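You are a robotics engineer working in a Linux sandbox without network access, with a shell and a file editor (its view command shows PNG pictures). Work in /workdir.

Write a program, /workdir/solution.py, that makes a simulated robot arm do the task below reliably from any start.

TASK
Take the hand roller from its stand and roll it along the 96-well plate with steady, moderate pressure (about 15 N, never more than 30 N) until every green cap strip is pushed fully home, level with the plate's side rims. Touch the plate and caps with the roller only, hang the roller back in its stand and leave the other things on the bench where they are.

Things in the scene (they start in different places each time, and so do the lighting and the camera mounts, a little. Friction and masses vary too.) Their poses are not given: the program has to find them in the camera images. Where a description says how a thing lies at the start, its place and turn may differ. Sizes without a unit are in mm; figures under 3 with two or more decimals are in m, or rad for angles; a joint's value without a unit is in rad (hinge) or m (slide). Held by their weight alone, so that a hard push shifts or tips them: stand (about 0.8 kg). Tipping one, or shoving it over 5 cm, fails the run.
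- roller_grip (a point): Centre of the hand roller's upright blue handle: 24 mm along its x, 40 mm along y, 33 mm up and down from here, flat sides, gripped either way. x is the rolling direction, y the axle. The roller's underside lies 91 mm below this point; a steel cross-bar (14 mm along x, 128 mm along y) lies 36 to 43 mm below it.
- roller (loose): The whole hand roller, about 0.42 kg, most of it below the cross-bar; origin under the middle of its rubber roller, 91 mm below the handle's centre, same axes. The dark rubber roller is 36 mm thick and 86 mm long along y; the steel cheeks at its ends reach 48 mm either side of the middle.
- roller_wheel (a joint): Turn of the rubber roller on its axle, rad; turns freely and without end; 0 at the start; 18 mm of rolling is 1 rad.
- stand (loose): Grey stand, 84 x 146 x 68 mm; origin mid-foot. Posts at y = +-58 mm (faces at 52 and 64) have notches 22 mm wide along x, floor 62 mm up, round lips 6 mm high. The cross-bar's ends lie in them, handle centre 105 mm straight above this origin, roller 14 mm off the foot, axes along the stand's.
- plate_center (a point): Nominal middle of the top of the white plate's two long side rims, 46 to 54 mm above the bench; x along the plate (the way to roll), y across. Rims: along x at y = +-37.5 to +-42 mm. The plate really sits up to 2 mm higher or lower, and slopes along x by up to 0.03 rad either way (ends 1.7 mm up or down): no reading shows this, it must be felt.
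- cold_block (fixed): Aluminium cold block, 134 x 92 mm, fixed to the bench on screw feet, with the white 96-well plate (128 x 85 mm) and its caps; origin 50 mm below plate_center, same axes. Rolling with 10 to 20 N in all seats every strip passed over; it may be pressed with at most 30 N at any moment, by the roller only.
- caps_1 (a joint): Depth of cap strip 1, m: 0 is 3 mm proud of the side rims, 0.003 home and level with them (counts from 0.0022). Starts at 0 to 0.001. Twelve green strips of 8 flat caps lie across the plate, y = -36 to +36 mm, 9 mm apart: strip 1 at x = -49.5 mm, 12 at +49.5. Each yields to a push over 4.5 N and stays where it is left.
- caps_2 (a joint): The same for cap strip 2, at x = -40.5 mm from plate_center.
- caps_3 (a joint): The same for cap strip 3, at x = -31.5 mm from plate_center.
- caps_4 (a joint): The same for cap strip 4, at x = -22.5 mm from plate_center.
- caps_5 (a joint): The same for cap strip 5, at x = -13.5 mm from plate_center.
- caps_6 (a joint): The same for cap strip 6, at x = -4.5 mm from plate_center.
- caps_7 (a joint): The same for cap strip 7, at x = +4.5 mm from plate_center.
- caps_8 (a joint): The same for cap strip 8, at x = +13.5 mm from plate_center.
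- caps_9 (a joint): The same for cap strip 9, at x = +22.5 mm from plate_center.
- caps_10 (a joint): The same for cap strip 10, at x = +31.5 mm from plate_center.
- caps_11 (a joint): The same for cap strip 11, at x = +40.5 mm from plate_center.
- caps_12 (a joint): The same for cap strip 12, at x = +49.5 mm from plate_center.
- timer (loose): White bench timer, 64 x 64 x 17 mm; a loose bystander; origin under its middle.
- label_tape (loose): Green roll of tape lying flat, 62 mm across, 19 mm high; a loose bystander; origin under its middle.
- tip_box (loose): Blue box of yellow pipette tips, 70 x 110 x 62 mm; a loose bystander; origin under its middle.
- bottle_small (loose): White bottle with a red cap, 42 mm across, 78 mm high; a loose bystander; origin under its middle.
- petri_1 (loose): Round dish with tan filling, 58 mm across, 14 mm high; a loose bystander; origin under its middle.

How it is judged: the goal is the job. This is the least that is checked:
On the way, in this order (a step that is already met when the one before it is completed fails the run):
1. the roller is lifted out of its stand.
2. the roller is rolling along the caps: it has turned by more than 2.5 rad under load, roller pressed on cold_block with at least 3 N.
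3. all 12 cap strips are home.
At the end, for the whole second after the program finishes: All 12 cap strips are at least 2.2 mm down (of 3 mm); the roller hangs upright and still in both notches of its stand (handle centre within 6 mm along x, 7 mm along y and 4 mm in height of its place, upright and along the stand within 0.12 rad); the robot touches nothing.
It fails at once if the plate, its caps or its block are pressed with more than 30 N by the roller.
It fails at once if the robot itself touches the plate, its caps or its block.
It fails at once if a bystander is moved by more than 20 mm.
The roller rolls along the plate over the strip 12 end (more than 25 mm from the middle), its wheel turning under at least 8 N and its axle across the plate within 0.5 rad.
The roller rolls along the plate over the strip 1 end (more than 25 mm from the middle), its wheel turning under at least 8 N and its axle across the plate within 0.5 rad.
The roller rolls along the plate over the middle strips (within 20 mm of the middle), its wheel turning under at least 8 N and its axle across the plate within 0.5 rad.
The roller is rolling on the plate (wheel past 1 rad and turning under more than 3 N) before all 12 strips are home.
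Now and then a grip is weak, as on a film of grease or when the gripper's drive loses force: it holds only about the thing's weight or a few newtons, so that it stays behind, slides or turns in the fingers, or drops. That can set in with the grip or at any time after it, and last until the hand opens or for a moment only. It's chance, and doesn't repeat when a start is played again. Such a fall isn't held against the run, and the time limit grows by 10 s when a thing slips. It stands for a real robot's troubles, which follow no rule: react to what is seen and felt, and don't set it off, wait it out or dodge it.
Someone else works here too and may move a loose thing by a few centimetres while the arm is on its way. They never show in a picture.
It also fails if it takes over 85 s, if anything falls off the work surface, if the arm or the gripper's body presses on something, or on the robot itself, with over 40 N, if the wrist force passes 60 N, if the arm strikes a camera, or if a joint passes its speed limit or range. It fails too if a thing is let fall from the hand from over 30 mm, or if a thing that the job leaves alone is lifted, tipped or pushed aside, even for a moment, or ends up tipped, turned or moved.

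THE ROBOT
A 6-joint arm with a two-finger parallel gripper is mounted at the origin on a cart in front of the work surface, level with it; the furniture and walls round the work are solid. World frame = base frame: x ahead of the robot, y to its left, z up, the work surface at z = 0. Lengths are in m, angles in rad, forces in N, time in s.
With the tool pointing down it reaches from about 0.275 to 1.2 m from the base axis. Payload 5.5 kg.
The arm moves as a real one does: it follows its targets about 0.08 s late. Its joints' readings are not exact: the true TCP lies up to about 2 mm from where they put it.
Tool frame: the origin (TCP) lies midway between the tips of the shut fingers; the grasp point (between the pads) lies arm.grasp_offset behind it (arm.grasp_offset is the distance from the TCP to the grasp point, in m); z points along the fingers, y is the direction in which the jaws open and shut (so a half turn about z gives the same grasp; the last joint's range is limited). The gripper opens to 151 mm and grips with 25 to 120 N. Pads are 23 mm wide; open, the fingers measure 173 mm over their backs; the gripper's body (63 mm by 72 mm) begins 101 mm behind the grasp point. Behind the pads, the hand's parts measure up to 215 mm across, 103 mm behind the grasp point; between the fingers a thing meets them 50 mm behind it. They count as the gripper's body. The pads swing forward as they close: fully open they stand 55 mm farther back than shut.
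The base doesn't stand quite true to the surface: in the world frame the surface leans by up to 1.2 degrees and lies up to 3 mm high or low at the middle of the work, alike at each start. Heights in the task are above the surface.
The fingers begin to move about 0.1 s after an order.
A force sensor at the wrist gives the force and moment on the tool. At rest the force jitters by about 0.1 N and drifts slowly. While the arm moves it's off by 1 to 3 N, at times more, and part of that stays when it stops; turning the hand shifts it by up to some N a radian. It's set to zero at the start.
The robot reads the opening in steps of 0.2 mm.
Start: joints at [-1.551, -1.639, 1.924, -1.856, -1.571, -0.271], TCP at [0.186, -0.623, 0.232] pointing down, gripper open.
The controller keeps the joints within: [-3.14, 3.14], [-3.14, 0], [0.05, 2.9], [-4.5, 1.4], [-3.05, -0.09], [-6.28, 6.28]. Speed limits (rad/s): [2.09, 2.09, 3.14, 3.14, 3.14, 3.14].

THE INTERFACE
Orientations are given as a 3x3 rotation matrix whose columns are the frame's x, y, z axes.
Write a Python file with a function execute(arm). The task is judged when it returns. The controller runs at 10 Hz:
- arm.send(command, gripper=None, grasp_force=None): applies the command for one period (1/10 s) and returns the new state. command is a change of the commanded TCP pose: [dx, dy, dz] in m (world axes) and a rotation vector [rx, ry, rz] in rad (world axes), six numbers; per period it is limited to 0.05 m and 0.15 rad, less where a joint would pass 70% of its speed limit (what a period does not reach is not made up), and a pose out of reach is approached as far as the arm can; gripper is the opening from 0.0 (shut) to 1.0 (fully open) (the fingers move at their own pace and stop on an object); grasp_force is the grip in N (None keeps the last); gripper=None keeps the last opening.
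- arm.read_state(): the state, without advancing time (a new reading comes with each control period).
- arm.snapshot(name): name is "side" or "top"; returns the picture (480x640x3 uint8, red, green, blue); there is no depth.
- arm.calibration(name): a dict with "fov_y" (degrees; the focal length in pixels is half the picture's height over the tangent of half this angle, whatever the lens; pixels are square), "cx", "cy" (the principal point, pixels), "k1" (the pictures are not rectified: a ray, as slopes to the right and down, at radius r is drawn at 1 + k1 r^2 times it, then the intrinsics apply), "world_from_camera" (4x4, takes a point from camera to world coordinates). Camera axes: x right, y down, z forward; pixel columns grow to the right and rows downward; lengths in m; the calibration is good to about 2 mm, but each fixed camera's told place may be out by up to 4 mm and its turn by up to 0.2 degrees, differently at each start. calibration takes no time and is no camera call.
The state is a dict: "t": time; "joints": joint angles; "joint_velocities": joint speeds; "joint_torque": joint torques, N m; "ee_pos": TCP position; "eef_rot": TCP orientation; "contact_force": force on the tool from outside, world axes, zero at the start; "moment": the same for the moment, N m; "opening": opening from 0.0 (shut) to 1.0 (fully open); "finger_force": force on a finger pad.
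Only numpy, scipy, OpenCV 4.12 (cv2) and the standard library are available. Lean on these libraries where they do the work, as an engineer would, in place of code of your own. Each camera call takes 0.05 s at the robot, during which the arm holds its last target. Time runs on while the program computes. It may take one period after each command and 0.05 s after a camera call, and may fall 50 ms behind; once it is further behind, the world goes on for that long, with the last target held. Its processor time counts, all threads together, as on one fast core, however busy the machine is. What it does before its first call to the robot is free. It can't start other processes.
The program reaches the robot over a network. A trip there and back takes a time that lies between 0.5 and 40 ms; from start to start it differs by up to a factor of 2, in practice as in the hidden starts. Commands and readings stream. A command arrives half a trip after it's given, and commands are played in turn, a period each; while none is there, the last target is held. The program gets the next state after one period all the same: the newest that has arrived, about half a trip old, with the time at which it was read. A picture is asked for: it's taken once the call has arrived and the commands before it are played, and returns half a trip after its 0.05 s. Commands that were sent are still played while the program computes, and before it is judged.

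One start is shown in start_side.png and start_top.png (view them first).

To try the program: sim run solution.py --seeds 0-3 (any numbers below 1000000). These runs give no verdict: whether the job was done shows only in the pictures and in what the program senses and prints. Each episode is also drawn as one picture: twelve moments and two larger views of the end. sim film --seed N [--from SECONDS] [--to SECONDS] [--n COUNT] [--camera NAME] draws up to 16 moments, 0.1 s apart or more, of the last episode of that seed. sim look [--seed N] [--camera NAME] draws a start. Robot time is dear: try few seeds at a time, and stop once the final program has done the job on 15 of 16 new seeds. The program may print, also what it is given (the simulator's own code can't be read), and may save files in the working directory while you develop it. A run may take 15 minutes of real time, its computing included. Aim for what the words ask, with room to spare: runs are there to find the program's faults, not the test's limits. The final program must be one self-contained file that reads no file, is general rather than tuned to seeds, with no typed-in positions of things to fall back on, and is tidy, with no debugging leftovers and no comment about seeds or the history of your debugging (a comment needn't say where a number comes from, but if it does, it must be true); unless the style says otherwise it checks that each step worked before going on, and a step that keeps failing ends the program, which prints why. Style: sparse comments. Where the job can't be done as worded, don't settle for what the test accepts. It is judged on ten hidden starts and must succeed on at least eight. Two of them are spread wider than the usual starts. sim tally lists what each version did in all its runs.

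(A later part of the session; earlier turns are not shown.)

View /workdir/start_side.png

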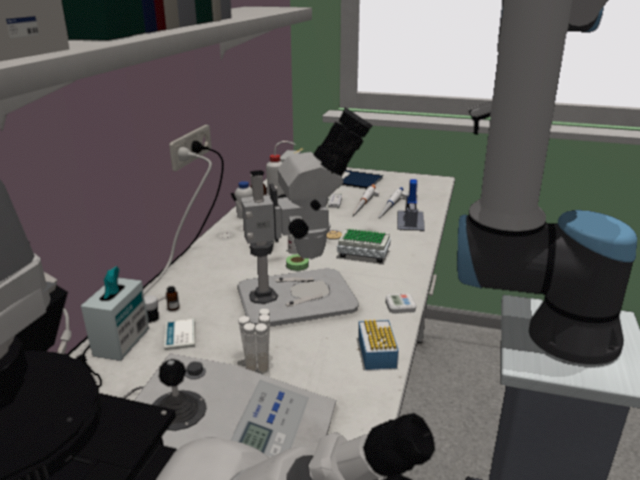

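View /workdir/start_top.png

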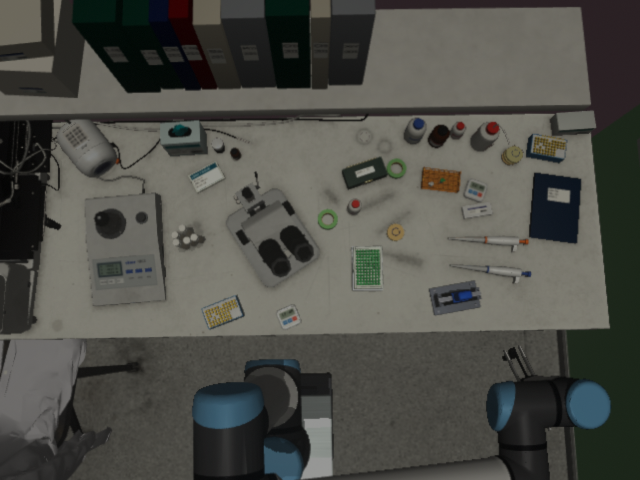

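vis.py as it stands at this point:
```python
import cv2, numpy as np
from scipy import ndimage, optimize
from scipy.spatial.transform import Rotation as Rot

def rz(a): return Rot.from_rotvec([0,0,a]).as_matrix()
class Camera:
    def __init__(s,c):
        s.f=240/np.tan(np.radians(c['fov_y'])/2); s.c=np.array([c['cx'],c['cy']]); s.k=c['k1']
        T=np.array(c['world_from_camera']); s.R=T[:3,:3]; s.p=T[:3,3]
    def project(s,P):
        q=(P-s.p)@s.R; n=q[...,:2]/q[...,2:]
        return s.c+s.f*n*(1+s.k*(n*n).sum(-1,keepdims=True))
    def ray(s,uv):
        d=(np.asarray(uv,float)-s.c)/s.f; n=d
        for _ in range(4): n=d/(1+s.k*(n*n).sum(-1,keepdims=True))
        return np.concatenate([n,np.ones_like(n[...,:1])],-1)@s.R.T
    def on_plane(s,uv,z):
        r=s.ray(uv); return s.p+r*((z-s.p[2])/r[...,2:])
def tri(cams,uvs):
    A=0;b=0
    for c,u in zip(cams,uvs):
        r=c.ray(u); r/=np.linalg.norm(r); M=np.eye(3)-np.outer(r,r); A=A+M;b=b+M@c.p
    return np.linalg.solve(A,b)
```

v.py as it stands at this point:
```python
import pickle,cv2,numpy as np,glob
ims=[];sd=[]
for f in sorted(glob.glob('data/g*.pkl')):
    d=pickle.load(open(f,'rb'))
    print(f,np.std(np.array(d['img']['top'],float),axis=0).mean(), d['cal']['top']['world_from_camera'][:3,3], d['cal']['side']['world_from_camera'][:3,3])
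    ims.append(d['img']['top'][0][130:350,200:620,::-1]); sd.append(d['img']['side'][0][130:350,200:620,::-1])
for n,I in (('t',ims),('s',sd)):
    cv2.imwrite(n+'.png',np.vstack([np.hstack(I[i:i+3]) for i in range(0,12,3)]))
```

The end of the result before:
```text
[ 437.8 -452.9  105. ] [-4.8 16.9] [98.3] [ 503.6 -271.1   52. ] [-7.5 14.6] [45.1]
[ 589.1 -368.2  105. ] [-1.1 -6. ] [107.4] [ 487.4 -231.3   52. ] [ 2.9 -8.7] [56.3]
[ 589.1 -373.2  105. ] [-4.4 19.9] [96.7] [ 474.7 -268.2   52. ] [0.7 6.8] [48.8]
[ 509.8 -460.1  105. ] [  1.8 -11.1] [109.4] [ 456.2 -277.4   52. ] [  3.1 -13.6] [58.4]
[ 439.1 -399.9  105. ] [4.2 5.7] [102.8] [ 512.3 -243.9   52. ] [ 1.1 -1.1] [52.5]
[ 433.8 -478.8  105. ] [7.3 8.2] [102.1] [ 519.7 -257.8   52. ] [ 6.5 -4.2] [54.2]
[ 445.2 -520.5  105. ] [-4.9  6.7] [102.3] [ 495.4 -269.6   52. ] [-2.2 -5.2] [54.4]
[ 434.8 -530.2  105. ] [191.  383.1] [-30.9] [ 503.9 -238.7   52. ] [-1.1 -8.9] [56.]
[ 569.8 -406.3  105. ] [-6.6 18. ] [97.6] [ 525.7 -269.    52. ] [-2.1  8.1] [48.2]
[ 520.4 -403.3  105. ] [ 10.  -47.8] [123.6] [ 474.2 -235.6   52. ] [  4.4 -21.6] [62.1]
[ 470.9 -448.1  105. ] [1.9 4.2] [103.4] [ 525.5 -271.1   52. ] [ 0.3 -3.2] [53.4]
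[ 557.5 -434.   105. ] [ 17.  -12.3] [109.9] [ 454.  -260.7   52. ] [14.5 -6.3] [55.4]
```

```bash
cd /workdir; cat >> vis.py <<'E'

def blueness(im):
    r,g,b=im.transpose(2,0,1); return (b-np.maximum(r,g))/(b+20)
def greenness(im):
    r,g,b=im.transpose(2,0,1); return (g-np.maximum(r,b))/(g+20)
def blobs(mask):
    k,l,st,c=cv2.connectedComponentsWithStats(mask.astype(np.uint8))
    return [np.argwhere(l==i)[:,::-1] for i in range(1,k) if st[i,4]>30]
def find_plate(cam,im):
    m=cv2.morphologyEx((greenness(im)>.12).astype(np.uint8),cv2.MORPH_CLOSE,np.ones((3,3)))
    best=None
    for px in blobs(m):
        P=cam.on_plane(px,.052)[:,:2]; w,v=np.linalg.eigh(np.cov(P.T)); size=np.sqrt(12*np.abs(w))
        e=np.abs(size-[.072,.107]).sum()
        if best is None or e<best[0]: best=(e,np.r_[P.mean(0),np.arctan(v[1,1]/v[0,1])],size)
    return best
def find_handle(cam,im):
    out=[]
    for px in blobs((blueness(im)>.3)):
        P=cam.on_plane(px,.105)[:,:2]; w,v=np.linalg.eigh(np.cov(P.T)); size=np.sqrt(12*np.abs(w))
        out.append((np.abs(size-[.034,.055]).sum(),P.mean(0),size,im[px[:,1],px[:,0]].mean(0)))
    return sorted(out,key=lambda a:a[0])
def rect(hx,hy,z,n=30):
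    t=np.linspace(-.9,.9,n); o=np.ones(n)
    P=np.vstack([np.c_[hx*o,hy*t],np.c_[-hx*o,hy*t],np.c_[hx*t,hy*o],np.c_[hx*t,-hy*o]])
    N=np.repeat([[1,0,0],[-1,0,0],[0,1,0],[0,-1,0]],n,0)
    return np.c_[P,np.full(4*n,z)],N
def stand_yaw(cam,im,xy):
    g=im.mean(2); P,N=rect(.042,.073,.006)
    def score(p):
        R=rz(p[2]); v=[]
        for s in(-1,1):
            uv=cam.project((P+s*.003*N)@R.T+[p[0],p[1],0]); v.append(ndimage.map_coordinates(g,uv.T[::-1],order=1))
        return -(v[1]-v[0]).mean()
    a=min(np.arange(-1.57,1.57,.05),key=lambda a:score([*xy,a]))
    r=optimize.minimize(score,[*xy,a],method='Nelder-Mead',options=dict(initial_simplex=np.array([*xy,a])+np.vstack([np.zeros(3),np.diag([.003,.003,.04])]),xatol=1e-4))
    return r.x,r.fun
E
cat > v4.py <<'E'
from vis import *
import pickle,glob
np.set_printoptions(precision=4,suppress=True,linewidth=200)
for f in sorted(glob.glob('data/g*.pkl'))[:12]:
    d=pickle.load(open(f,'rb')); C=Camera(d['cal']['top']); im=np.mean(d['img']['top'],0)
    h=find_handle(C,im)
    print(find_plate(C,im)); print('  ',h[:2]); print('  ',stand_yaw(C,im,h[0][1]))
E
python3 v4.py
```

```text
(np.float64(0.0010256989786409376), array([ 0.5038, -0.271 , -0.2361]), array([0.0712, 0.1068]))
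   [(np.float64(0.004928345521373497), array([ 0.4372, -0.4532]), array([0.0296, 0.0555]), array([ 9.9562, 35.7593, 86.7845])), (np.float64(0.030018350858715154), array([1.3455, 0.364 ]), array([0.0587, 0.0603]), array([ 7.4759, 12.3283, 31.3283]))]
   (array([ 0.4384, -0.4565,  0.2586]), np.float64(-29.77753894183495))
(np.float64(0.0006475778103519347), array([ 0.4876, -0.2312,  0.2222]), array([0.0716, 0.1072]))
   [(np.float64(0.009633879419687325), array([1.3246, 0.3816]), array([0.04  , 0.0586]), array([ 6.2012, 10.793 , 27.2614])), (np.float64(0.011011830393408327), array([ 0.5842, -0.3624]), array([0.0366, 0.0466]), array([10.6751, 33.1726, 73.7377]))]
   (array([ 1.317 ,  0.3927, -0.1373]), np.float64(-3.609466797085213))
(np.float64(0.0008242522302194522), array([ 0.4752, -0.2677, -0.2006]), array([0.0717, 0.1076]))
   [(np.float64(0.004064454626936623), array([ 0.5853, -0.3738]), array([0.0337, 0.0513]), array([11.1871, 32.5561, 79.7891])), (np.float64(0.03712632622725077), array([ 0.9659, -0.4417]), array([0.0249, 0.027 ]), array([25.5429, 41.9143, 79.319 ]))]
   (array([ 0.5885, -0.3778,  0.0953]), np.float64(-24.495141377287155))
(np.float64(0.0009756957518675113), array([ 0.4562, -0.2773,  0.0429]), array([0.0716, 0.1076]))
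   [(np.float64(0.005172987034544323), array([ 0.5079, -0.4579]), array([0.0343, 0.0502]), array([15.3765, 37.3483, 81.3665])), (np.float64(0.03537839501308125), array([ 0.9614, -0.446 ]), array([0.0255, 0.0281]), array([24.1579, 39.0614, 76.3026]))]
   (array([ 0.5111, -0.4609, -0.2281]), np.float64(-25.5633011909432))
(np.float64(0.000909226434185173), array([ 0.5124, -0.2437, -0.1036]), array([0.0716, 0.1075]))
   [(np.float64(0.005254982540102801), array([ 0.4397, -0.3972]), array([0.0309, 0.0528]), array([13.0211, 38.7158, 89.6018])), (np.float64(0.03651142979647906), array([ 0.9585, -0.4425]), array([0.0247, 0.0278]), array([20.8451, 35.8638, 74.1502]))]
   (array([ 0.4416, -0.4003,  0.2991]), np.float64(-40.672855138134665))
(np.float64(0.0016035342361789273), array([ 0.5198, -0.2575, -0.2054]), array([0.0708, 0.1074]))
   [(np.float64(0.004273088835498973), array([ 0.432 , -0.4765]), array([0.0299, 0.0552]), array([12.2727, 41.2525, 93.5101])), (np.float64(0.037215619895341), array([ 0.9536, -0.4423]), array([0.0242, 0.0276]), array([21.2407, 37.2639, 76.0602]))]
   (array([ 0.4342, -0.4796,  0.0229]), np.float64(-32.89482247213483))
(np.float64(0.001647897558886266), array([ 0.4954, -0.2696, -0.0609]), array([0.0714, 0.1081]))
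   [(np.float64(0.008429268000398095), array([1.332 , 0.3877]), array([0.0407, 0.0567]), array([ 4.0928,  7.6038, 23.9811])), (np.float64(0.029004409254041578), array([ 0.4449, -0.5206]), array([0.0222, 0.0378]), array([28.7327, 47.4587, 99.495 ]))]
   (array([ 1.325 ,  0.4007, -0.1016]), np.float64(-3.0033754943723476))
(np.float64(0.0008780444641431073), array([ 0.5038, -0.2386, -0.1364]), array([0.0713, 0.1072]))
   [(np.float64(0.005294963577142313), array([ 0.4341, -0.5236]), array([0.0303, 0.0566]), array([ 7.6374, 28.1382, 73.4862])), (np.float64(0.010366267849757416), array([1.331 , 0.3707]), array([0.0398, 0.0596]), array([ 4.1245,  8.0644, 25.0329]))]
   (array([ 0.4375, -0.5255, -0.0156]), np.float64(-35.88061230751255))
(np.float64(0.0015861270883066603), array([ 0.5261, -0.269 ,  0.1434]), array([0.0718, 0.1084]))
   [(np.float64(0.0056507624897809625), array([ 0.5638, -0.4044]), array([0.0339, 0.0494]), array([12.107 , 33.1158, 75.5982])), (np.float64(0.014879815528764467), array([1.3569, 0.3776]), array([0.0457, 0.0581]), array([ 5.5212, 10.435 , 30.0621]))]
   (array([ 0.5667, -0.4073, -0.0345]), np.float64(-33.05222321834971))
(np.float64(0.0004569998655689633), array([ 0.4741, -0.2354,  0.141 ]), array([0.0719, 0.1074]))
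   [(np.float64(0.007178336843784168), array([ 0.5192, -0.401 ]), array([0.0322, 0.0496]), array([14.4909, 38.9094, 84.558 ])), (np.float64(0.03549290968129991), array([ 0.9598, -0.4436]), array([0.025 , 0.0285]), array([22.5495, 38.6802, 79.6171]))]
   (array([ 0.5216, -0.4034, -0.0031]), np.float64(-34.59125708639683))
(np.float64(0.003608091413053127), array([ 0.5259, -0.2713, -0.1904]), array([0.0701, 0.1052]))
   [(np.float64(0.009066531464286692), array([ 0.4712, -0.4487]), array([0.0282, 0.0517]), array([ 28.7813,  52.8854, 102.7562])), (np.float64(0.03736893532268026), array([ 0.9603, -0.4391]), array([0.0248, 0.0268]), array([26.7198, 42.8019, 80.5169]))]
   (array([ 0.4735, -0.4496,  0.273 ]), np.float64(-37.98981864355933))
(np.float64(0.0011339616305366812), array([ 0.4541, -0.2606, -0.2252]), array([0.072 , 0.1081]))
   [(np.float64(0.0015745782034600544), array([ 0.5541, -0.4339]), array([0.0333, 0.0541]), array([10.6604, 35.0156, 86.5055])), (np.float64(0.029097028738743917), array([1.3498, 0.3766]), array([0.0586, 0.0595]), array([ 6.1462, 10.9075, 29.6982]))]
   (array([ 0.5569, -0.4382,  0.0872]), np.float64(-24.271615708649584))
```

```bash
cd /workdir; mkdir -p logs; cat vis.py > ex1.py; cat >> ex1.py <<'E'
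import pickle
def execute(arm):
    L=[];I={}
    st=arm.read_state(); cmd=[st['ee_pos'].copy(),st['eef_rot'].copy()]
    def step(p=None,R=None,tag='',**k):
        p=cmd[0] if p is None else p; R=cmd[1] if R is None else R
        s=arm.send(np.r_[p-cmd[0],Rot.from_matrix(R@cmd[1].T).as_rotvec()],**k); cmd[:]=[np.array(p),R]
        L.append(dict(s,cmd=cmd[0],tag=tag)); return s
    def move(p,R=None,v=.15,tag='move',**k):
        p0,R0=cmd; R=R0 if R is None else R; rv=Rot.from_matrix(R@R0.T).as_rotvec()
        n=int(np.ceil(15*max(np.linalg.norm(p-p0)/v,np.linalg.norm(rv)/.8,.2)))
        for i in range(1,n+1):
            u=i/n;u=u*u*(3-2*u); step(p0+u*(p-p0),Rot.from_rotvec(rv*u).as_matrix()@R0,tag,**k)
    def wait(n,tag='wait',**k):
        for _ in range(n): s=step(tag=tag,**k)
        return s
    def pic(t): I[t]={n:arm.snapshot(n) for n in('top','side')}; I[t]['s']=arm.read_state()
    cal={n:arm.calibration(n) for n in('top','side')}; C=Camera(cal['top'])
    try:
        pic('start'); im=I['start']['top'].astype(float)
        pl=find_plate(C,im)[1]; h=[h for h in find_handle(C,im) if h[3][2]>50][0]; S=stand_yaw(C,im,h[1])[0]
        S[0]-=.002
        D=np.array([[0,-1,0],[-1,0,0],[0,0,-1.]])
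        R=rz(S[2])@D
        move(np.r_[S[:2],.20],R); wait(3); pic('above')
        for o in(.5,.3,0.16,0,.45): wait(12,'open',gripper=o); pic('o%g'%o)
        move(np.r_[S[:2],.082],v=.08); wait(3); pic('around')
        wait(15,'close',gripper=0,grasp_force=60); pic('closed')
        move(np.r_[S[:2],.097],v=.02,tag='lift');wait(5)
        move(np.r_[S[:2],.17],v=.08,tag='lift');wait(5); pic('lifted')
        R=rz(pl[2])@D; ex=rz(pl[2])[:,0]
        p=np.r_[pl[:2],.17]-ex*.05
        move(p,R); p[2]=.082-.014+.053+.012; move(p,v=.08); f0=wait(5)['contact_force']; pic('plate')
        for i in range(60):
            s=step(cmd[0]-[0,0,.0004],tag='probe')
            if s['contact_force'][2]-f0[2]>2.5:break
        wait(4)
        for i in range(60):
            s=step(cmd[0]-[0,0,.0001],tag='press')
            if s['contact_force'][2]-f0[2]>13:break
        s=wait(4)
        for i in range(100):
            e=15-(s['contact_force'][2]-f0[2])
            s=step(cmd[0]+ex*.001-[0,0,np.clip(e*1.5e-5,-.0005,.0002)],tag='roll')
        pic('rolled')
        move(np.r_[cmd[0][:2],.17]); wait(4); pic('up')
        move(np.r_[S[:2],.17],rz(S[2])@D);move(np.r_[S[:2],.097],v=.08);wait(4)
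        move(np.r_[S[:2],.082],v=.01,tag='down');wait(4);wait(10,'rel',gripper=.45);move(np.r_[S[:2],.2]);pic('end')
    finally:
        pickle.dump(dict(L=L,I=I,cal=cal),open('/workdir/logs/ex1.pkl','wb'))
E
sim run ex1.py --seeds 0; cat > pl.py <<'E'
import pickle,sys,numpy as np
np.set_printoptions(precision=2,suppress=True,linewidth=200)
d=pickle.load(open(sys.argv[1],'rb'))
for i,s in enumerate(d['L']):
    if len(sys.argv)>2 and not float(sys.argv[2])<=s['t']<=float(sys.argv[3]): continue
    if len(sys.argv)==2 and s['tag'] in('move','open') and i%4: continue
    print('%.2f'%s['t'],s['tag'],s['ee_pos']*1e3,(s['ee_pos']-s['cmd'])*1e3,s['contact_force'],np.round(s['moment']*1e3).astype(int),'%.1f %.1f'%(s['opening']*151,s['finger_force']))
E
python3 pl.py logs/ex1.pkl | cut -c1-130 > o.txt; wc o.txt; head -230 o.txt
```

```text
seed 0: ran (51.03 s)
  peaks (forces smoothed over 0.04 s; joint_speed as a share of its limit): {'wrist_N': 12.62, 'joint_speed': 0.19}
seed 0 drawn, picture: /workdir/pics/film_13_0.png
1 run
  334  6166 33621 o.txt
0.23 move [ 186.52 -622.64  231.99] [-0.6  -0.42  0.08] [-0.08 -0.1  -0.14] [-22  31   1] 151.1 0.0
0.62 move [ 198.24 -614.86  230.49] [-5.54 -3.71  0.71] [-0.63 -0.09 -0.27] [-30  43   1] 151.1 0.0
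1.02 move [ 228.37 -594.85  226.64] [-8.99 -6.02  1.16] [ 0.71  0.35 -0.15] [-20  29   8] 151.1 0.0
1.43 move [ 270.49 -566.87  221.25] [-10.91  -7.32   1.41] [-0.06  0.03 -0.78] [-2  9  1] 151.1 0.0
1.82 move [ 318.16 -535.2   215.15] [-11.33  -7.6    1.46] [0.11 0.09 0.09] [ 2 -3  0] 151.1 0.0
2.23 move [ 364.91 -504.11  209.17] [-10.24  -6.86   1.32] [-0.53 -0.01  0.09] [ 4 -4  0] 151.1 0.0
2.62 move [ 404.32 -477.89  204.11] [-7.64 -5.09  0.98] [ 0.32 -0.13 -0.23] [ 26 -25   0] 151.1 0.0
3.02 move [ 429.93 -460.84  200.83] [-3.52 -2.33  0.45] [ 0.3  -0.11  0.13] [ 29 -38   3] 151.1 0.0
3.33 wait [ 436.36 -456.56  200.  ] [-0.08 -0.03  0.  ] [ 0.26 -0.04 -0.09] [  7 -25   7] 151.1 0.0
3.42 wait [ 436.45 -456.51  200.  ] [ 0.02  0.02 -0.  ] [ 0.07 -0.12 -0.09] [ 1 -5  2] 151.1 0.0
3.52 wait [ 436.44 -456.52  200.  ] [0.01 0.   0.  ] [ 0.09 -0.03 -0.16] [-4 -7  4] 151.1 0.0
3.96 open [ 436.43 -456.52  200.  ] [ 0. -0. -0.] [ 0.05 -0.12  0.03] [3 3 2] 129.7 0.0
4.36 open [ 436.43 -456.52  200.  ] [-0. -0.  0.] [-0.01  0.09 -0.04] [17 10  2] 75.5 0.0
4.76 open [ 436.43 -456.53  200.  ] [ 0. -0.  0.] [-0.07 -0.01 -0.18] [-1 -5 -6] 75.5 0.0
5.29 open [ 436.43 -456.53  200.  ] [ 0. -0. -0.] [-0.14 -0.04 -0.01] [ 6 10 -8] 47.8 0.0
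5.69 open [ 436.43 -456.53  200.  ] [ 0. -0.  0.] [-0.13 -0.06 -0.04] [ 2  5 -2] 45.3 0.0
6.09 open [ 436.44 -456.53  200.  ] [ 0. -0.  0.] [ 0.02 -0.14 -0.04] [-2 10  1] 45.3 0.0
6.62 open [ 436.43 -456.52  200.  ] [-0.  0. -0.] [-0.24 -0.04 -0.  ] [-13   1  -2] 24.3 0.0
7.03 open [ 436.43 -456.52  200.  ] [ 0. -0. -0.] [ 0.01  0.02 -0.13] [-4 -3 -7] 24.1 0.0
7.42 open [ 436.43 -456.53  200.  ] [ 0. -0.  0.] [-0.11 -0.01 -0.22] [-2  5  5] 24.1 0.0
7.96 open [ 436.44 -456.53  200.  ] [ 0. -0.  0.] [-0.1  -0.05  0.01] [-6  4  6] 0.2 0.0
8.36 open [ 436.44 -456.53  200.  ] [ 0. -0.  0.] [-0.05 -0.08  0.  ] [-3  3  4] -0.0 0.0
8.76 open [ 436.43 -456.53  200.  ] [ 0. -0.  0.] [-0.01  0.11  0.05] [ 1 -2 -1] -0.0 0.0
9.28 open [ 436.44 -456.52  200.  ] [0. 0. 0.] [-0.03  0.01  0.07] [1 4 4] 27.7 0.0
9.68 open [ 436.43 -456.53  200.  ] [-0. -0.  0.] [-0.   -0.06 -0.05] [-6 10  5] 67.9 0.0
10.08 open [ 436.43 -456.52  200.  ] [-0. -0. -0.] [-0.03  0.07 -0.07] [ 2 -2  7] 67.9 0.0
10.62 move [ 436.47 -456.59  197.25] [ 0.04 -0.06  2.75] [ 0.13 -0.15  0.38] [-4 -3 -3] 67.9 0.0
11.02 move [ 436.46 -456.57  179.72] [ 0.03 -0.05  5.85] [ 0.3  -0.16  0.12] [ 0 -3  6] 67.9 0.0
11.42 move [ 436.45 -456.55  152.04] [ 0.02 -0.03  7.19] [ 0.04 -0.58 -0.55] [ 5 -7  1] 67.9 0.0
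11.82 move [ 436.43 -456.53  121.68] [ 0.   -0.01  6.78] [-0.1  -0.22 -0.14] [ 2 -5 -2] 67.9 0.0
12.22 move [ 436.42 -456.49   96.07] [-0.02  0.03  4.61] [-0.05  0.04 -0.03] [1 3 6] 67.9 0.0
12.62 move [ 436.39 -456.45   82.68] [-0.04  0.07  0.68] [ 0.22  0.24 -0.08] [ 8 -5 -2] 67.9 0.0
12.72 wait [ 436.4  -456.47   82.02] [-0.03  0.05  0.02] [ 0.13  0.24 -0.37] [ 5 -7  3] 67.9 0.0
12.82 wait [ 436.42 -456.51   81.97] [-0.01  0.02 -0.03] [ 0.24  0.16 -0.14] [  9 -18   1] 67.9 0.0
12.92 wait [ 436.43 -456.52   81.99] [-0.    0.   -0.01] [ 0.18  0.12 -0.08] [  6 -10   2] 67.9 0.0
13.14 close [ 436.43 -456.52   82.  ] [-0. -0. -0.] [0.36 0.2  0.07] [  2 -10   1] 67.9 0.0
13.24 close [ 436.44 -456.53   82.  ] [ 0. -0.  0.] [ 0.26  0.13 -0.11] [  1 -11   0] 56.2 0.0
13.34 close [ 436.43 -456.52   82.  ] [ 0.  0. -0.] [ 0.2   0.26 -0.07] [ 10 -11   1] 40.4 0.0
13.44 close [ 436.43 -456.52   82.  ] [-0. -0. -0.] [-2.83  0.17  2.27] [-135 1139   31] 24.3 1.4
13.54 close [ 436.6  -456.86   82.36] [ 0.17 -0.33  0.36] [-0.13 -0.02  3.96] [-14   4  11] 22.4 60.5
13.64 close [ 436.6  -456.85   82.36] [ 0.17 -0.33  0.36] [ 0.06 -0.05  3.72] [ 6  1 16] 22.4 60.5
13.74 close [ 436.6  -456.85   82.36] [ 0.17 -0.33  0.36] [0.12 0.03 3.87] [ 1  2 17] 22.4 60.5
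13.84 close [ 436.6  -456.86   82.36] [ 0.17 -0.33  0.36] [0.03 0.02 3.77] [4 7 7] 22.4 60.5
13.94 close [ 436.6  -456.85   82.36] [ 0.17 -0.33  0.36] [-0.06  0.08  3.88] [ 9  8 13] 22.4 60.5
14.04 close [ 436.6  -456.85   82.36] [ 0.17 -0.33  0.36] [-0.03  0.17  3.87] [ 2  3 23] 22.4 60.5
14.14 close [ 436.6  -456.85   82.36] [ 0.17 -0.33  0.36] [0.07 0.05 3.67] [ 7  5 15] 22.4 60.5
14.24 close [ 436.6  -456.86   82.36] [ 0.17 -0.33  0.36] [0.09 0.11 3.96] [ 1 -2 14] 22.4 60.5
14.34 close [ 436.6  -456.85   82.36] [ 0.17 -0.33  0.36] [-0.1   0.    3.86] [2 9 9] 22.4 60.5
14.44 close [ 436.6  -456.85   82.36] [ 0.17 -0.33  0.36] [0.06 0.08 3.88] [11  3 10] 22.4 60.5
14.54 close [ 436.6  -456.85   82.36] [ 0.17 -0.33  0.36] [-0.01 -0.01  3.85] [-2  7 14] 22.4 60.5
14.78 lift [ 436.6  -456.84   82.39] [ 0.16 -0.32  0.09] [ 0.74 -1.04  1.47] [-361 -224   -3] 22.4 60.4
14.88 lift [ 436.47 -456.6    82.47] [ 0.04 -0.07 -0.64] [ 0.32 -0.39 -2.75] [-128  -86   -4] 22.4 59.8
14.97 lift [ 436.24 -456.17   82.87] [-0.19  0.36 -1.47] [ 0.05  0.17 -4.51] [-15 -16   0] 22.4 59.9
15.07 lift [ 436.24 -456.16   84.07] [-0.19  0.36 -1.82] [-0.01 -0.01 -4.14] [-34 -20   0] 22.4 59.9
15.18 lift [ 436.25 -456.17   85.62] [-0.19  0.35 -2.02] [-0.09  0.03 -4.1 ] [-33 -21 -11] 22.4 59.9
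15.28 lift [ 436.25 -456.18   87.37] [-0.18  0.35 -2.13] [ 0.16 -0.16 -4.33] [-42 -15  -2] 22.4 59.9
15.38 lift [ 436.25 -456.18   89.22] [-0.18  0.34 -2.14] [ 0.21 -0.29 -4.31] [-38 -21 -10] 22.4 59.9
15.47 lift [ 436.26 -456.19   91.07] [-0.18  0.33 -2.04] [-0.05 -0.15 -4.44] [-34  -6   5] 22.4 59.9
15.57 lift [ 436.26 -456.2    92.8 ] [-0.17  0.33 -1.85] [ 0.02 -0.45 -4.11] [-46 -25  -2] 22.4 59.9
15.68 lift [ 436.27 -456.21   94.33] [-0.17  0.32 -1.56] [ 0.66 -0.11 -4.34] [-27 -30   3] 22.4 59.9
15.78 lift [ 436.27 -456.21   95.53] [-0.16  0.31 -1.18] [ 0.33  0.16 -4.48] [-30 -17   9] 22.4 59.9
15.88 lift [ 436.28 -456.23   96.31] [-0.15  0.29 -0.69] [ 0.18  0.02 -4.13] [-47 -24   3] 22.4 59.9
15.97 wait [ 436.27 -456.21   96.61] [-0.16  0.31 -0.39] [ 0.    0.4  -4.31] [-32 -15  15] 22.4 59.9
16.07 wait [ 436.26 -456.2    96.63] [-0.17  0.33 -0.37] [ 0.04  0.21 -4.29] [-38 -25  -3] 22.4 59.9
16.18 wait [ 436.25 -456.19   96.62] [-0.18  0.33 -0.38] [ 0.06  0.22 -4.33] [-37 -24  -2] 22.4 59.9
16.27 wait [ 436.26 -456.19   96.62] [-0.18  0.34 -0.38] [ 0.08  0.21 -4.35] [-30 -26   2] 22.4 59.9
16.38 wait [ 436.26 -456.19   96.62] [-0.18  0.34 -0.38] [ 0.01  0.13 -4.56] [-14 -18  -2] 22.4 59.9
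16.48 lift [ 436.23 -456.15   96.77] [-0.2   0.37 -1.3 ] [ 0.12  0.43 -4.73] [ -9 -22   0] 22.4 59.9
16.57 lift [ 436.2  -456.09   97.99] [-0.23  0.43 -3.06] [ 0.07  0.2  -4.99] [-20 -28  -1] 22.4 59.9
16.68 lift [ 436.2  -456.09  100.99] [-0.24  0.44 -4.63] [-0.05  0.35 -4.65] [-28 -16   2] 22.4 59.9
16.77 lift [ 436.21 -456.11  105.61] [-0.22  0.41 -5.86] [-0.1   0.11 -4.68] [-27 -22  -6] 22.4 59.9
16.88 lift [ 436.22 -456.14  111.5 ] [-0.21  0.39 -6.78] [ 0.43 -0.08 -4.32] [-31 -24   5] 22.4 59.9
16.98 lift [ 436.24 -456.16  118.33] [-0.19  0.36 -7.41] [-0.22 -0.1  -4.46] [-23 -14   9] 22.4 59.9
17.07 lift [ 436.25 -456.18  125.77] [-0.18  0.34 -7.73] [ 0.4  -0.03 -3.93] [-32 -26   7] 22.4 59.9
17.18 lift [ 436.27 -456.21  133.52] [-0.17  0.32 -7.74] [ 0.02  0.12 -4.21] [-36 -20  -2] 22.4 59.9
17.27 lift [ 436.28 -456.23  141.26] [-0.16  0.3  -7.46] [ 0.42 -0.18 -4.21] [-38 -27  -2] 22.4 59.9
17.38 lift [ 436.29 -456.25  148.65] [-0.14  0.28 -6.88] [ 0.11 -0.33 -4.55] [-46 -25  -5] 22.4 59.9
17.48 lift [ 436.3  -456.26  155.39] [-0.13  0.26 -5.99] [ 0.29  0.15 -4.58] [-61 -23   3] 22.4 59.9
17.57 lift [ 436.31 -456.28  161.15] [-0.12  0.24 -4.8 ] [-0.2   0.22 -4.61] [-53 -19  14] 22.4 59.9
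17.68 lift [ 436.32 -456.3   165.62] [-0.11  0.23 -3.31] [-0.3   0.16 -4.13] [-43 -13  -5] 22.4 59.9
17.77 lift [ 436.33 -456.31  168.48] [-0.1   0.21 -1.52] [-0.03  0.31 -3.91] [-33 -11   6] 22.4 59.9
17.88 wait [ 436.32 -456.31  169.57] [-0.11  0.21 -0.43] [ 0.02  0.27 -4.2 ] [-31 -18  12] 22.4 59.9
17.98 wait [ 436.29 -456.24  169.63] [-0.15  0.28 -0.37] [-0.08  0.37 -4.22] [-25 -18   3] 22.4 59.9
18.07 wait [ 436.27 -456.21  169.59] [-0.16  0.31 -0.41] [ 0.15  0.24 -4.18] [-22 -14  -1] 22.4 59.9
18.18 wait [ 436.27 -456.21  169.59] [-0.16  0.31 -0.41] [ 0.24  0.29 -4.39] [-23  -8   3] 22.4 59.9
18.27 wait [ 436.27 -456.21  169.59] [-0.16  0.31 -0.41] [-0.01  0.24 -4.4 ] [-30 -23   4] 22.4 59.9
18.60 move [ 436.45 -454.29  169.59] [-0.51 -3.29 -0.41] [-0.34 -0.38 -4.14] [-179   -1    7] 22.4 59.9
19.00 move [ 439.29 -424.59  169.59] [ -1.2  -10.68  -0.41] [ 0.14 -1.28 -4.46] [-112  -27    0] 22.4 59.9
19.40 move [ 444.36 -371.47  169.62] [ -1.46 -13.58  -0.38] [ 1.01 -0.93 -5.11] [-78 -52  -9] 22.4 59.9
19.80 move [ 449.81 -313.9   169.62] [ -1.33 -12.03  -0.38] [ 1.46 -0.2  -4.38] [-13 -85   3] 22.4 59.9
20.20 move [ 453.85 -270.81  169.62] [-0.81 -6.02 -0.38] [ 2.21 -0.84 -4.06] [ 35 -95   1] 22.4 59.9
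20.60 move [ 455.09 -259.1   167.04] [-0.1   0.16  4.38] [ 2.9  -1.24 -3.34] [ -80 -119    4] 22.4 59.9
21.00 move [ 454.9  -258.94  139.82] [-0.29  0.33  4.77] [ 1.92 -1.19 -4.51] [-53 -86   2] 22.4 59.9
21.20 wait [ 454.83 -258.86  132.72] [-0.36  0.4  -0.28] [ 2.24 -0.97 -4.45] [-63 -84   1] 22.4 59.9
21.30 wait [ 454.91 -258.94  132.55] [-0.29  0.32 -0.45] [ 2.28 -0.77 -4.04] [ -70 -100    2] 22.4 59.9
21.40 wait [ 454.95 -258.99  132.61] [-0.25  0.28 -0.39] [ 2.32 -0.84 -3.88] [ -60 -107   -1] 22.4 59.9
21.50 wait [ 454.95 -258.99  132.63] [-0.24  0.27 -0.37] [ 2.2  -0.92 -4.  ] [ -66 -101    1] 22.4 59.9
21.60 wait [ 454.95 -258.99  132.63] [-0.24  0.27 -0.37] [ 2.4  -1.06 -3.83] [-65 -96   5] 22.4 59.9
21.83 probe [ 454.96 -259.    132.57] [-0.23  0.26 -0.03] [ 2.3  -0.83 -3.78] [ -68 -102    2] 22.4 59.9
21.93 probe [ 454.96 -259.    132.22] [-0.23  0.27  0.02] [ 2.29 -0.95 -3.61] [-58 -93   4] 22.4 59.9
22.03 probe [ 454.95 -258.99  131.81] [-0.24  0.27  0.01] [ 2.25 -0.89 -3.82] [-70 -83   6] 22.4 59.9
22.13 probe [ 454.95 -258.99  131.41] [-0.24  0.27  0.01] [ 2.22 -0.99 -3.97] [-77 -93   5] 22.4 59.9
22.23 probe [ 454.95 -258.99  131.01] [-0.24  0.27  0.01] [ 2.01 -0.93 -3.91] [-73 -98   5] 22.4 59.9
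22.33 probe [ 454.95 -258.99  130.61] [-0.24  0.27  0.01] [ 2.36 -0.81 -3.97] [-60 -86  -4] 22.4 59.9
22.43 probe [ 454.95 -258.99  130.21] [-0.24  0.27  0.01] [ 2.42 -0.7  -3.92] [-62 -95  10] 22.4 59.9
22.53 probe [ 454.95 -258.99  129.81] [-0.24  0.27  0.01] [ 2.38 -0.87 -4.08] [ -71 -101    9] 22.4 59.9
22.63 probe [ 454.95 -258.99  129.41] [-0.24  0.27  0.01] [ 2.25 -1.05 -4.23] [-73 -91   3] 22.4 59.9
22.73 probe [ 454.95 -258.99  129.01] [-0.24  0.27  0.01] [ 2.2  -0.83 -4.15] [-81 -97   1] 22.4 59.9
22.83 probe [ 454.95 -258.99  128.61] [-0.24  0.27  0.01] [ 2.54 -0.74 -4.  ] [-55 -90   3] 22.4 59.9
22.93 probe [ 454.95 -258.99  128.21] [-0.24  0.27  0.01] [ 2.28 -0.69 -4.19] [-68 -99   3] 22.4 59.9
23.03 probe [ 454.95 -258.99  127.81] [-0.24  0.28  0.01] [ 2.24 -1.07 -4.04] [-70 -95  -6] 22.4 59.9
23.13 probe [ 454.95 -258.99  127.41] [-0.24  0.27  0.01] [ 2.48 -1.14 -4.  ] [ -80 -106    9] 22.4 59.9
23.23 probe [ 454.95 -258.99  127.01] [-0.24  0.28  0.01] [ 2.23 -1.06 -3.96] [-71 -89   2] 22.4 59.9
23.33 probe [ 454.95 -258.99  126.61] [-0.24  0.27  0.01] [ 2.3  -0.92 -4.13] [-69 -94   6] 22.4 59.9
23.43 probe [ 454.95 -258.99  126.21] [-0.24  0.28  0.01] [ 2.3  -0.96 -4.05] [-70 -91  -2] 22.4 59.9
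23.53 probe [ 454.95 -258.99  125.81] [-0.24  0.27  0.01] [ 2.24 -0.8  -4.19] [-71 -99   1] 22.4 59.9
23.63 probe [ 454.95 -258.99  125.41] [-0.24  0.27  0.01] [ 2.36 -1.22 -4.18] [-78 -89  -1] 22.4 59.9
23.73 probe [ 454.95 -258.99  125.01] [-0.24  0.28  0.01] [ 2.17 -1.29 -4.08] [-80 -91   1] 22.4 59.9
23.83 probe [ 454.95 -258.99  124.61] [-0.24  0.27  0.01] [ 2.39 -1.26 -4.14] [-80 -83   4] 22.4 59.9
23.93 probe [ 454.95 -258.99  124.21] [-0.24  0.28  0.01] [ 2.43 -1.13 -4.37] [-71 -90   6] 22.4 59.9
24.03 probe [ 454.95 -258.99  123.81] [-0.24  0.27  0.01] [ 2.21 -1.29 -4.45] [-69 -96   1] 22.4 59.9
24.13 probe [ 454.95 -258.99  123.41] [-0.24  0.27  0.01] [ 2.45 -1.13 -4.46] [-74 -97  -1] 22.4 59.9
24.23 probe [ 454.95 -258.99  123.01] [-0.24  0.28  0.01] [ 2.47 -1.19 -4.27] [-78 -99  -1] 22.4 59.9
24.33 probe [ 454.95 -258.99  122.61] [-0.24  0.28  0.01] [ 2.5  -1.4  -4.15] [-82 -93   8] 22.4 59.9
24.43 probe [ 454.95 -258.99  122.21] [-0.24  0.28  0.01] [ 2.57 -1.39 -4.11] [ -79 -104   -2] 22.4 59.9
24.53 probe [ 454.95 -258.99  121.81] [-0.24  0.27  0.01] [ 2.31 -1.32 -4.06] [ -65 -105   -6] 22.4 59.9
24.63 probe [ 454.95 -258.99  121.41] [-0.24  0.28  0.01] [ 2.27 -0.98 -4.29] [-76 -98   4] 22.4 59.9
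24.73 probe [ 454.95 -258.99  121.01] [-0.24  0.28  0.01] [ 1.95 -1.13 -4.05] [-71 -83  11] 22.4 59.9
24.83 probe [ 454.95 -258.99  120.61] [-0.24  0.28  0.01] [ 2.11 -0.88 -4.11] [-66 -89   6] 22.4 59.9
24.93 probe [ 454.95 -258.99  120.21] [-0.24  0.28  0.01] [ 2.08 -0.84 -4.14] [-71 -82  -1] 22.4 59.9
25.03 probe [ 454.95 -258.99  119.81] [-0.24  0.28  0.01] [ 2.31 -0.95 -4.23] [-72 -99   1] 22.4 59.9
25.13 probe [ 454.95 -258.99  119.41] [-0.24  0.28  0.01] [ 2.29 -1.02 -4.28] [-68 -98   2] 22.4 59.9
25.23 probe [ 454.95 -258.99  119.01] [-0.24  0.28  0.01] [ 2.35 -1.31 -4.25] [-76 -92   5] 22.4 59.9
25.33 probe [ 454.95 -258.99  118.61] [-0.24  0.28  0.01] [ 2.13 -0.99 -4.35] [-67 -88   2] 22.4 59.9
25.43 probe [ 454.97 -259.02  118.24] [-0.23  0.25  0.04] [ 2.16 -1.21 -2.34] [-128  -44    6] 22.4 60.0
25.53 probe [ 455.15 -259.2   118.09] [-0.04  0.07  0.29] [ 2.25 -0.86  0.11] [  89 -148   -3] 22.4 60.3
25.63 wait [ 455.18 -259.21  117.8 ] [-0.01  0.06  0.  ] [ 2.39 -1.   -0.14] [  93 -165  -13] 22.4 60.3
25.73 wait [ 455.18 -259.21  117.76] [-0.01  0.05 -0.04] [ 2.34 -0.93  0.12] [ 112 -119   12] 22.4 60.3
25.83 wait [ 455.18 -259.21  117.76] [-0.01  0.05 -0.04] [ 2.42 -0.98 -0.09] [ 110 -123    1] 22.4 60.3
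25.93 wait [ 455.18 -259.21  117.76] [-0.01  0.05 -0.04] [ 2.46 -1.04 -0.09] [ 106 -123    0] 22.4 60.3
26.03 press [ 455.19 -259.21  117.75] [-0.01  0.05  0.05] [ 2.39 -0.86  0.11] [ 119 -129    2] 22.4 60.3
26.13 press [ 455.19 -259.22  117.67] [-0.01  0.05  0.07] [ 2.23 -0.9  -0.23] [ 108 -140    6] 22.4 60.3
26.23 press [ 455.19 -259.22  117.57] [-0.    0.04  0.07] [ 2.27 -1.02  0.37] [115 -94   9] 22.4 60.4
26.33 press [ 455.23 -259.26  117.53] [ 0.04 -0.    0.13] [ 2.22 -0.68  1.53] [227 -47  -1] 22.4 60.6
26.43 press [ 455.28 -259.3   117.51] [ 0.09 -0.04  0.21] [ 2.04 -0.38  2.6 ] [353 -10  11] 22.4 60.8
26.53 press [ 455.33 -259.35  117.49] [ 0.14 -0.08  0.29] [ 2.   -0.13  3.88] [476  35   0] 22.4 61.0
26.63 press [ 455.36 -259.36  117.43] [ 0.17 -0.1   0.33] [1.94 0.06 3.71] [509  25  -1] 22.4 61.0
26.73 press [ 455.36 -259.36  117.33] [ 0.17 -0.1   0.33] [ 1.93 -0.09  3.85] [504  21 -10] 22.4 61.0
26.83 press [ 455.37 -259.37  117.23] [ 0.17 -0.1   0.33] [ 1.92 -0.1   3.99] [498   9   1] 22.4 61.0
26.93 press [ 455.36 -259.37  117.13] [ 0.17 -0.1   0.33] [ 2.08 -0.01  3.76] [494  19   1] 22.4 61.0
27.03 press [ 455.36 -259.37  117.03] [ 0.17 -0.1   0.33] [ 1.97 -0.27  4.08] [490  10  -3] 22.4 61.0
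27.13 press [ 455.37 -259.37  116.93] [ 0.17 -0.1   0.33] [ 1.97 -0.22  3.81] [502  16  -6] 22.4 61.0
27.23 press [ 455.37 -259.37  116.84] [ 0.17 -0.1   0.34] [ 1.92 -0.    3.65] [492  13  -1] 22.4 61.0
27.33 press [ 455.37 -259.37  116.74] [ 0.17 -0.11  0.34] [ 2.02 -0.01  3.68] [502  24   4] 22.4 61.0
27.43 press [ 455.36 -259.37  116.64] [ 0.17 -0.11  0.34] [ 2.17 -0.07  3.86] [484  12   2] 22.4 61.0
27.53 press [ 455.37 -259.37  116.53] [ 0.17 -0.1   0.33] [ 2.1  -0.04  3.93] [487  17  -1] 22.4 61.0
27.63 press [ 455.37 -259.37  116.43] [ 0.17 -0.11  0.33] [2.06 0.08 3.89] [479   9   3] 22.4 61.0
27.73 press [ 455.37 -259.37  116.34] [ 0.17 -0.11  0.34] [ 2.   -0.01  3.8 ] [480  18  -2] 22.4 61.0
27.83 press [ 455.37 -259.37  116.24] [ 0.17 -0.11  0.34] [1.77 0.   3.71] [487  27   2] 22.4 61.0
27.93 press [ 455.37 -259.37  116.14] [ 0.17 -0.11  0.34] [ 1.76 -0.16  3.97] [475  17   1] 22.4 61.0
28.03 press [ 455.37 -259.37  116.04] [ 0.17 -0.11  0.34] [1.94 0.02 4.15] [479  15   2] 22.4 61.0
28.13 press [ 455.37 -259.37  115.94] [ 0.17 -0.11  0.34] [1.82 0.03 3.97] [468  16  -3] 22.4 61.0
28.23 press [ 455.37 -259.38  115.84] [ 0.17 -0.11  0.34] [ 1.94 -0.14  3.73] [472  16   0] 22.4 61.0
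28.33 press [ 455.37 -259.38  115.74] [ 0.17 -0.11  0.34] [ 2.01 -0.    3.81] [476  18   5] 22.4 61.0
28.43 press [ 455.37 -259.38  115.64] [ 0.17 -0.11  0.34] [ 1.89 -0.    3.77] [469  17   2] 22.4 61.0
28.53 press [ 455.39 -259.41  115.58] [ 0.2  -0.14  0.38] [ 2.1  -0.04  4.69] [482  14  -3] 22.4 61.1
28.63 press [ 455.43 -259.44  115.53] [ 0.24 -0.18  0.43] [ 2.16 -0.    5.32] [523  -7  -2] 22.4 61.2
28.73 press [ 455.49 -259.48  115.49] [ 0.29 -0.22  0.49] [2.2  0.44 6.11] [635 -44   9] 22.4 61.3
28.83 press [ 455.54 -259.51  115.46] [ 0.35 -0.25  0.56] [2.34 0.67 7.03] [746 -76  -2] 22.4 61.4
28.93 press [ 455.6  -259.55  115.43] [ 0.41 -0.28  0.63] [2.35 0.89 8.05] [ 835 -111   -2] 22.4 61.5
29.03 press [ 455.66 -259.58  115.4 ] [ 0.47 -0.32  0.7 ] [2.41 1.06 9.11] [ 959 -146    4] 22.4 61.6
29.13 press [ 455.72 -259.62  115.38] [ 0.53 -0.35  0.78] [ 2.39  1.31 10.21] [1068 -201    5] 22.4 61.7
29.23 wait [ 455.77 -259.65  115.36] [ 0.58 -0.38  0.76] [ 2.6   1.61 10.6 ] [1146 -225    0] 22.4 61.8
29.33 wait [ 455.78 -259.65  115.36] [ 0.59 -0.39  0.76] [ 2.49  1.47 10.63] [1149 -234   -3] 22.4 61.8
29.43 wait [ 455.78 -259.65  115.36] [ 0.59 -0.39  0.76] [ 2.5   1.51 10.62] [1157 -223    2] 22.4 61.8
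29.53 wait [ 455.78 -259.65  115.36] [ 0.59 -0.39  0.76] [ 2.5   1.64 10.45] [1146 -230   -8] 22.4 61.8
29.63 roll [ 455.95 -259.69  115.35] [-0.21 -0.19  0.76] [ 2.31  1.51 10.36] [1138 -177   11] 22.4 61.8
29.73 roll [ 456.81 -259.9   115.35] [-0.33 -0.16  0.77] [ 2.88  1.49 10.04] [1075 -316    1] 22.4 61.8
29.83 roll [ 457.78 -260.13  115.33] [-0.33 -0.17  0.77] [ 2.45  1.8  10.4 ] [1146 -158   -1] 22.4 61.8
29.93 roll [ 458.66 -260.35  115.31] [-0.42 -0.15  0.76] [ 0.93  2.47 12.3 ] [1412  514   -7] 22.4 62.2
30.03 roll [ 459.64 -260.59  115.31] [-0.41 -0.16  0.75] [ 1.23  2.02 11.82] [1346  358   -8] 22.4 62.2
30.13 roll [ 460.62 -260.82  115.31] [-0.41 -0.15  0.74] [ 1.33  1.87 11.34] [1255  248  -10] 22.4 62.2
30.23 roll [ 461.6  -261.05  115.31] [-0.4  -0.15  0.73] [ 1.73  1.68 10.67] [1178  141  -11] 22.4 62.1
30.33 roll [ 462.58 -261.29  115.31] [-0.39 -0.15  0.74] [ 1.95  1.52 10.64] [1106   29  -11] 22.4 62.0
30.43 roll [ 463.57 -261.53  115.3 ] [-0.38 -0.16  0.74] [ 2.42  0.98 10.17] [1049  -81  -10] 22.4 61.9
30.53 roll [ 464.55 -261.76  115.29] [-0.36 -0.16  0.74] [ 2.62  1.12 10.22] [1019 -167    4] 22.4 61.9
30.63 roll [ 465.54 -262.    115.28] [-0.35 -0.16  0.75] [2.3  1.03 9.96] [1007 -153   -7] 22.4 61.9
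30.73 roll [ 466.4  -262.21  115.26] [-0.46 -0.14  0.74] [ 0.34  2.19 12.4 ] [1374  720  -12] 22.4 62.2
30.83 roll [ 467.38 -262.45  115.26] [-0.45 -0.15  0.73] [ 1.13  2.09 11.97] [1314  542   -7] 22.4 62.2
30.93 roll [ 468.36 -262.68  115.26] [-0.45 -0.14  0.71] [ 1.08  1.66 11.42] [1219  411  -12] 22.4 62.2
31.03 roll [ 469.34 -262.91  115.26] [-0.44 -0.14  0.71] [ 1.26  1.36 10.68] [1138  282   -3] 22.4 62.0
31.13 roll [ 470.32 -263.14  115.25] [-0.43 -0.14  0.71] [ 1.62  1.22 10.46] [1073  170   -2] 22.4 62.0
31.23 roll [ 471.31 -263.38  115.25] [-0.41 -0.14  0.71] [2.31 1.53 9.98] [1022   57    3] 22.4 61.9
31.33 roll [ 472.3  -263.62  115.24] [-0.39 -0.15  0.73] [2.34 1.2  9.98] [984 -49   4] 22.4 61.9
31.43 roll [ 473.29 -263.86  115.23] [-0.37 -0.15  0.73] [2.45 0.86 9.72] [ 950 -156   -8] 22.4 61.9
31.53 roll [ 474.28 -264.1   115.22] [-0.36 -0.16  0.74] [2.77 1.03 9.58] [ 900 -257   -5] 22.4 61.8
31.63 roll [ 475.18 -264.32  115.19] [-0.43 -0.15  0.75] [ 0.58  1.96 12.02] [1283  640  -18] 22.4 62.2
31.73 roll [ 476.13 -264.55  115.19] [-0.45 -0.14  0.73] [ 0.96  2.01 11.93] [1252  552  -19] 22.4 62.2
31.83 roll [ 477.11 -264.78  115.19] [-0.44 -0.14  0.72] [ 1.21  1.85 11.08] [1173  413  -11] 22.4 62.2
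31.93 roll [ 478.09 -265.01  115.19] [-0.44 -0.14  0.71] [ 1.39  1.42 10.49] [1096  288  -10] 22.4 62.0
32.03 roll [ 479.08 -265.25  115.18] [-0.42 -0.14  0.72] [ 1.79  1.44 10.5 ] [1050  171   -3] 22.4 62.0
32.13 roll [ 480.07 -265.49  115.17] [-0.41 -0.14  0.72] [ 1.92  1.27 10.17] [1004   55   -1] 22.4 61.9
32.23 roll [ 481.06 -265.73  115.17] [-0.39 -0.15  0.73] [2.12 1.21 9.76] [956 -43   4] 22.4 61.9
32.33 roll [ 482.05 -265.97  115.16] [-0.37 -0.15  0.74] [2.26 1.06 9.67] [ 925 -134   -8] 22.4 61.9
32.43 roll [ 483.04 -266.21  115.14] [-0.35 -0.16  0.75] [2.15 1.12 9.93] [969 -51   1] 22.4 61.8
32.53 roll [ 483.9  -266.42  115.13] [-0.46 -0.14  0.75] [ 0.35  1.91 11.82] [1287  762  -24] 22.4 62.2
32.63 roll [ 484.88 -266.66  115.12] [-0.45 -0.14  0.74] [ 0.91  1.34 11.56] [1213  567  -14] 22.4 62.2
32.73 roll [ 485.87 -266.89  115.12] [-0.43 -0.14  0.73] [ 1.07  1.47 11.14] [1151  431  -14] 22.4 62.2
32.83 roll [ 486.85 -267.12  115.12] [-0.43 -0.14  0.73] [ 1.13  1.3  10.82] [1082  295  -12] 22.4 62.0
32.93 roll [ 487.84 -267.36  115.11] [-0.41 -0.14  0.73] [ 1.33  1.   10.59] [1014  189    2] 22.4 62.0
33.03 roll [ 488.83 -267.59  115.11] [-0.4  -0.14  0.73] [ 1.59  1.1  10.24] [975  68  -3] 22.4 61.9
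33.13 roll [ 489.81 -267.83  115.1 ] [-0.38 -0.15  0.74] [2.24 1.27 9.8 ] [938 -37 -11] 22.4 61.9
33.23 roll [ 490.8  -268.07  115.09] [-0.36 -0.15  0.75] [2.5  0.97 9.97] [ 897 -141   -3] 22.4 61.9
33.33 roll [ 491.8  -268.31  115.08] [-0.34 -0.16  0.76] [2.67 0.96 9.44] [ 859 -248   -4] 22.4 61.8
33.43 roll [ 492.69 -268.54  115.06] [-0.42 -0.15  0.76] [ 0.81  1.75 12.26] [1227  635  -17] 22.4 62.2
33.53 roll [ 493.64 -268.76  115.05] [-0.44 -0.14  0.74] [ 0.68  1.69 11.62] [1200  559  -10] 22.4 62.2
33.63 roll [ 494.62 -268.99  115.05] [-0.43 -0.14  0.73] [ 1.21  1.64 10.74] [1119  427   -7] 22.4 62.2
33.73 roll [ 495.61 -269.23  115.05] [-0.42 -0.14  0.74] [ 1.3   1.57 10.46] [1057  300  -16] 22.4 62.0
33.83 roll [ 496.59 -269.46  115.04] [-0.41 -0.14  0.74] [ 1.94  1.27 10.27] [1008  181    2] 22.4 62.0
33.93 roll [ 497.58 -269.7   115.03] [-0.39 -0.14  0.75] [ 1.75  0.98 10.2 ] [964  64 -14] 22.4 61.9
34.03 roll [ 498.58 -269.94  115.03] [-0.37 -0.15  0.75] [ 1.9   0.89 10.04] [917 -36  -8] 22.4 61.9
34.13 roll [ 499.57 -270.18  115.02] [-0.35 -0.16  0.76] [2.22 0.77 9.75] [ 887 -130    2] 22.4 61.9
34.23 roll [ 500.55 -270.42  115.  ] [-0.34 -0.16  0.77] [2.18 0.99 9.96] [924 -26  -2] 22.4 61.8
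34.33 roll [ 501.41 -270.63  114.98] [-0.45 -0.14  0.77] [ 0.45  1.85 11.79] [1248  761  -21] 22.4 62.2
34.43 roll [ 502.4  -270.87  114.98] [-0.44 -0.14  0.75] [ 0.81  1.59 11.59] [1170  562  -15] 22.4 62.2
34.53 roll [ 503.38 -271.1   114.98] [-0.42 -0.14  0.75] [ 0.92  1.37 11.2 ] [1100  423  -13] 22.4 62.2
34.63 roll [ 504.37 -271.33  114.98] [-0.41 -0.14  0.74] [ 1.34  1.39 10.76] [1043  297    1] 22.4 62.0
34.73 roll [ 505.35 -271.57  114.97] [-0.4  -0.14  0.74] [ 1.71  1.14 10.6 ] [991 177   0] 22.4 62.0
34.83 roll [ 506.34 -271.81  114.97] [-0.38 -0.14  0.75] [ 2.03  1.2  10.4 ] [937  68  -5] 22.4 61.9
34.93 roll [ 507.33 -272.04  114.96] [-0.37 -0.15  0.75] [2.29 1.1  9.65] [883 -49 -10] 22.4 61.9
```

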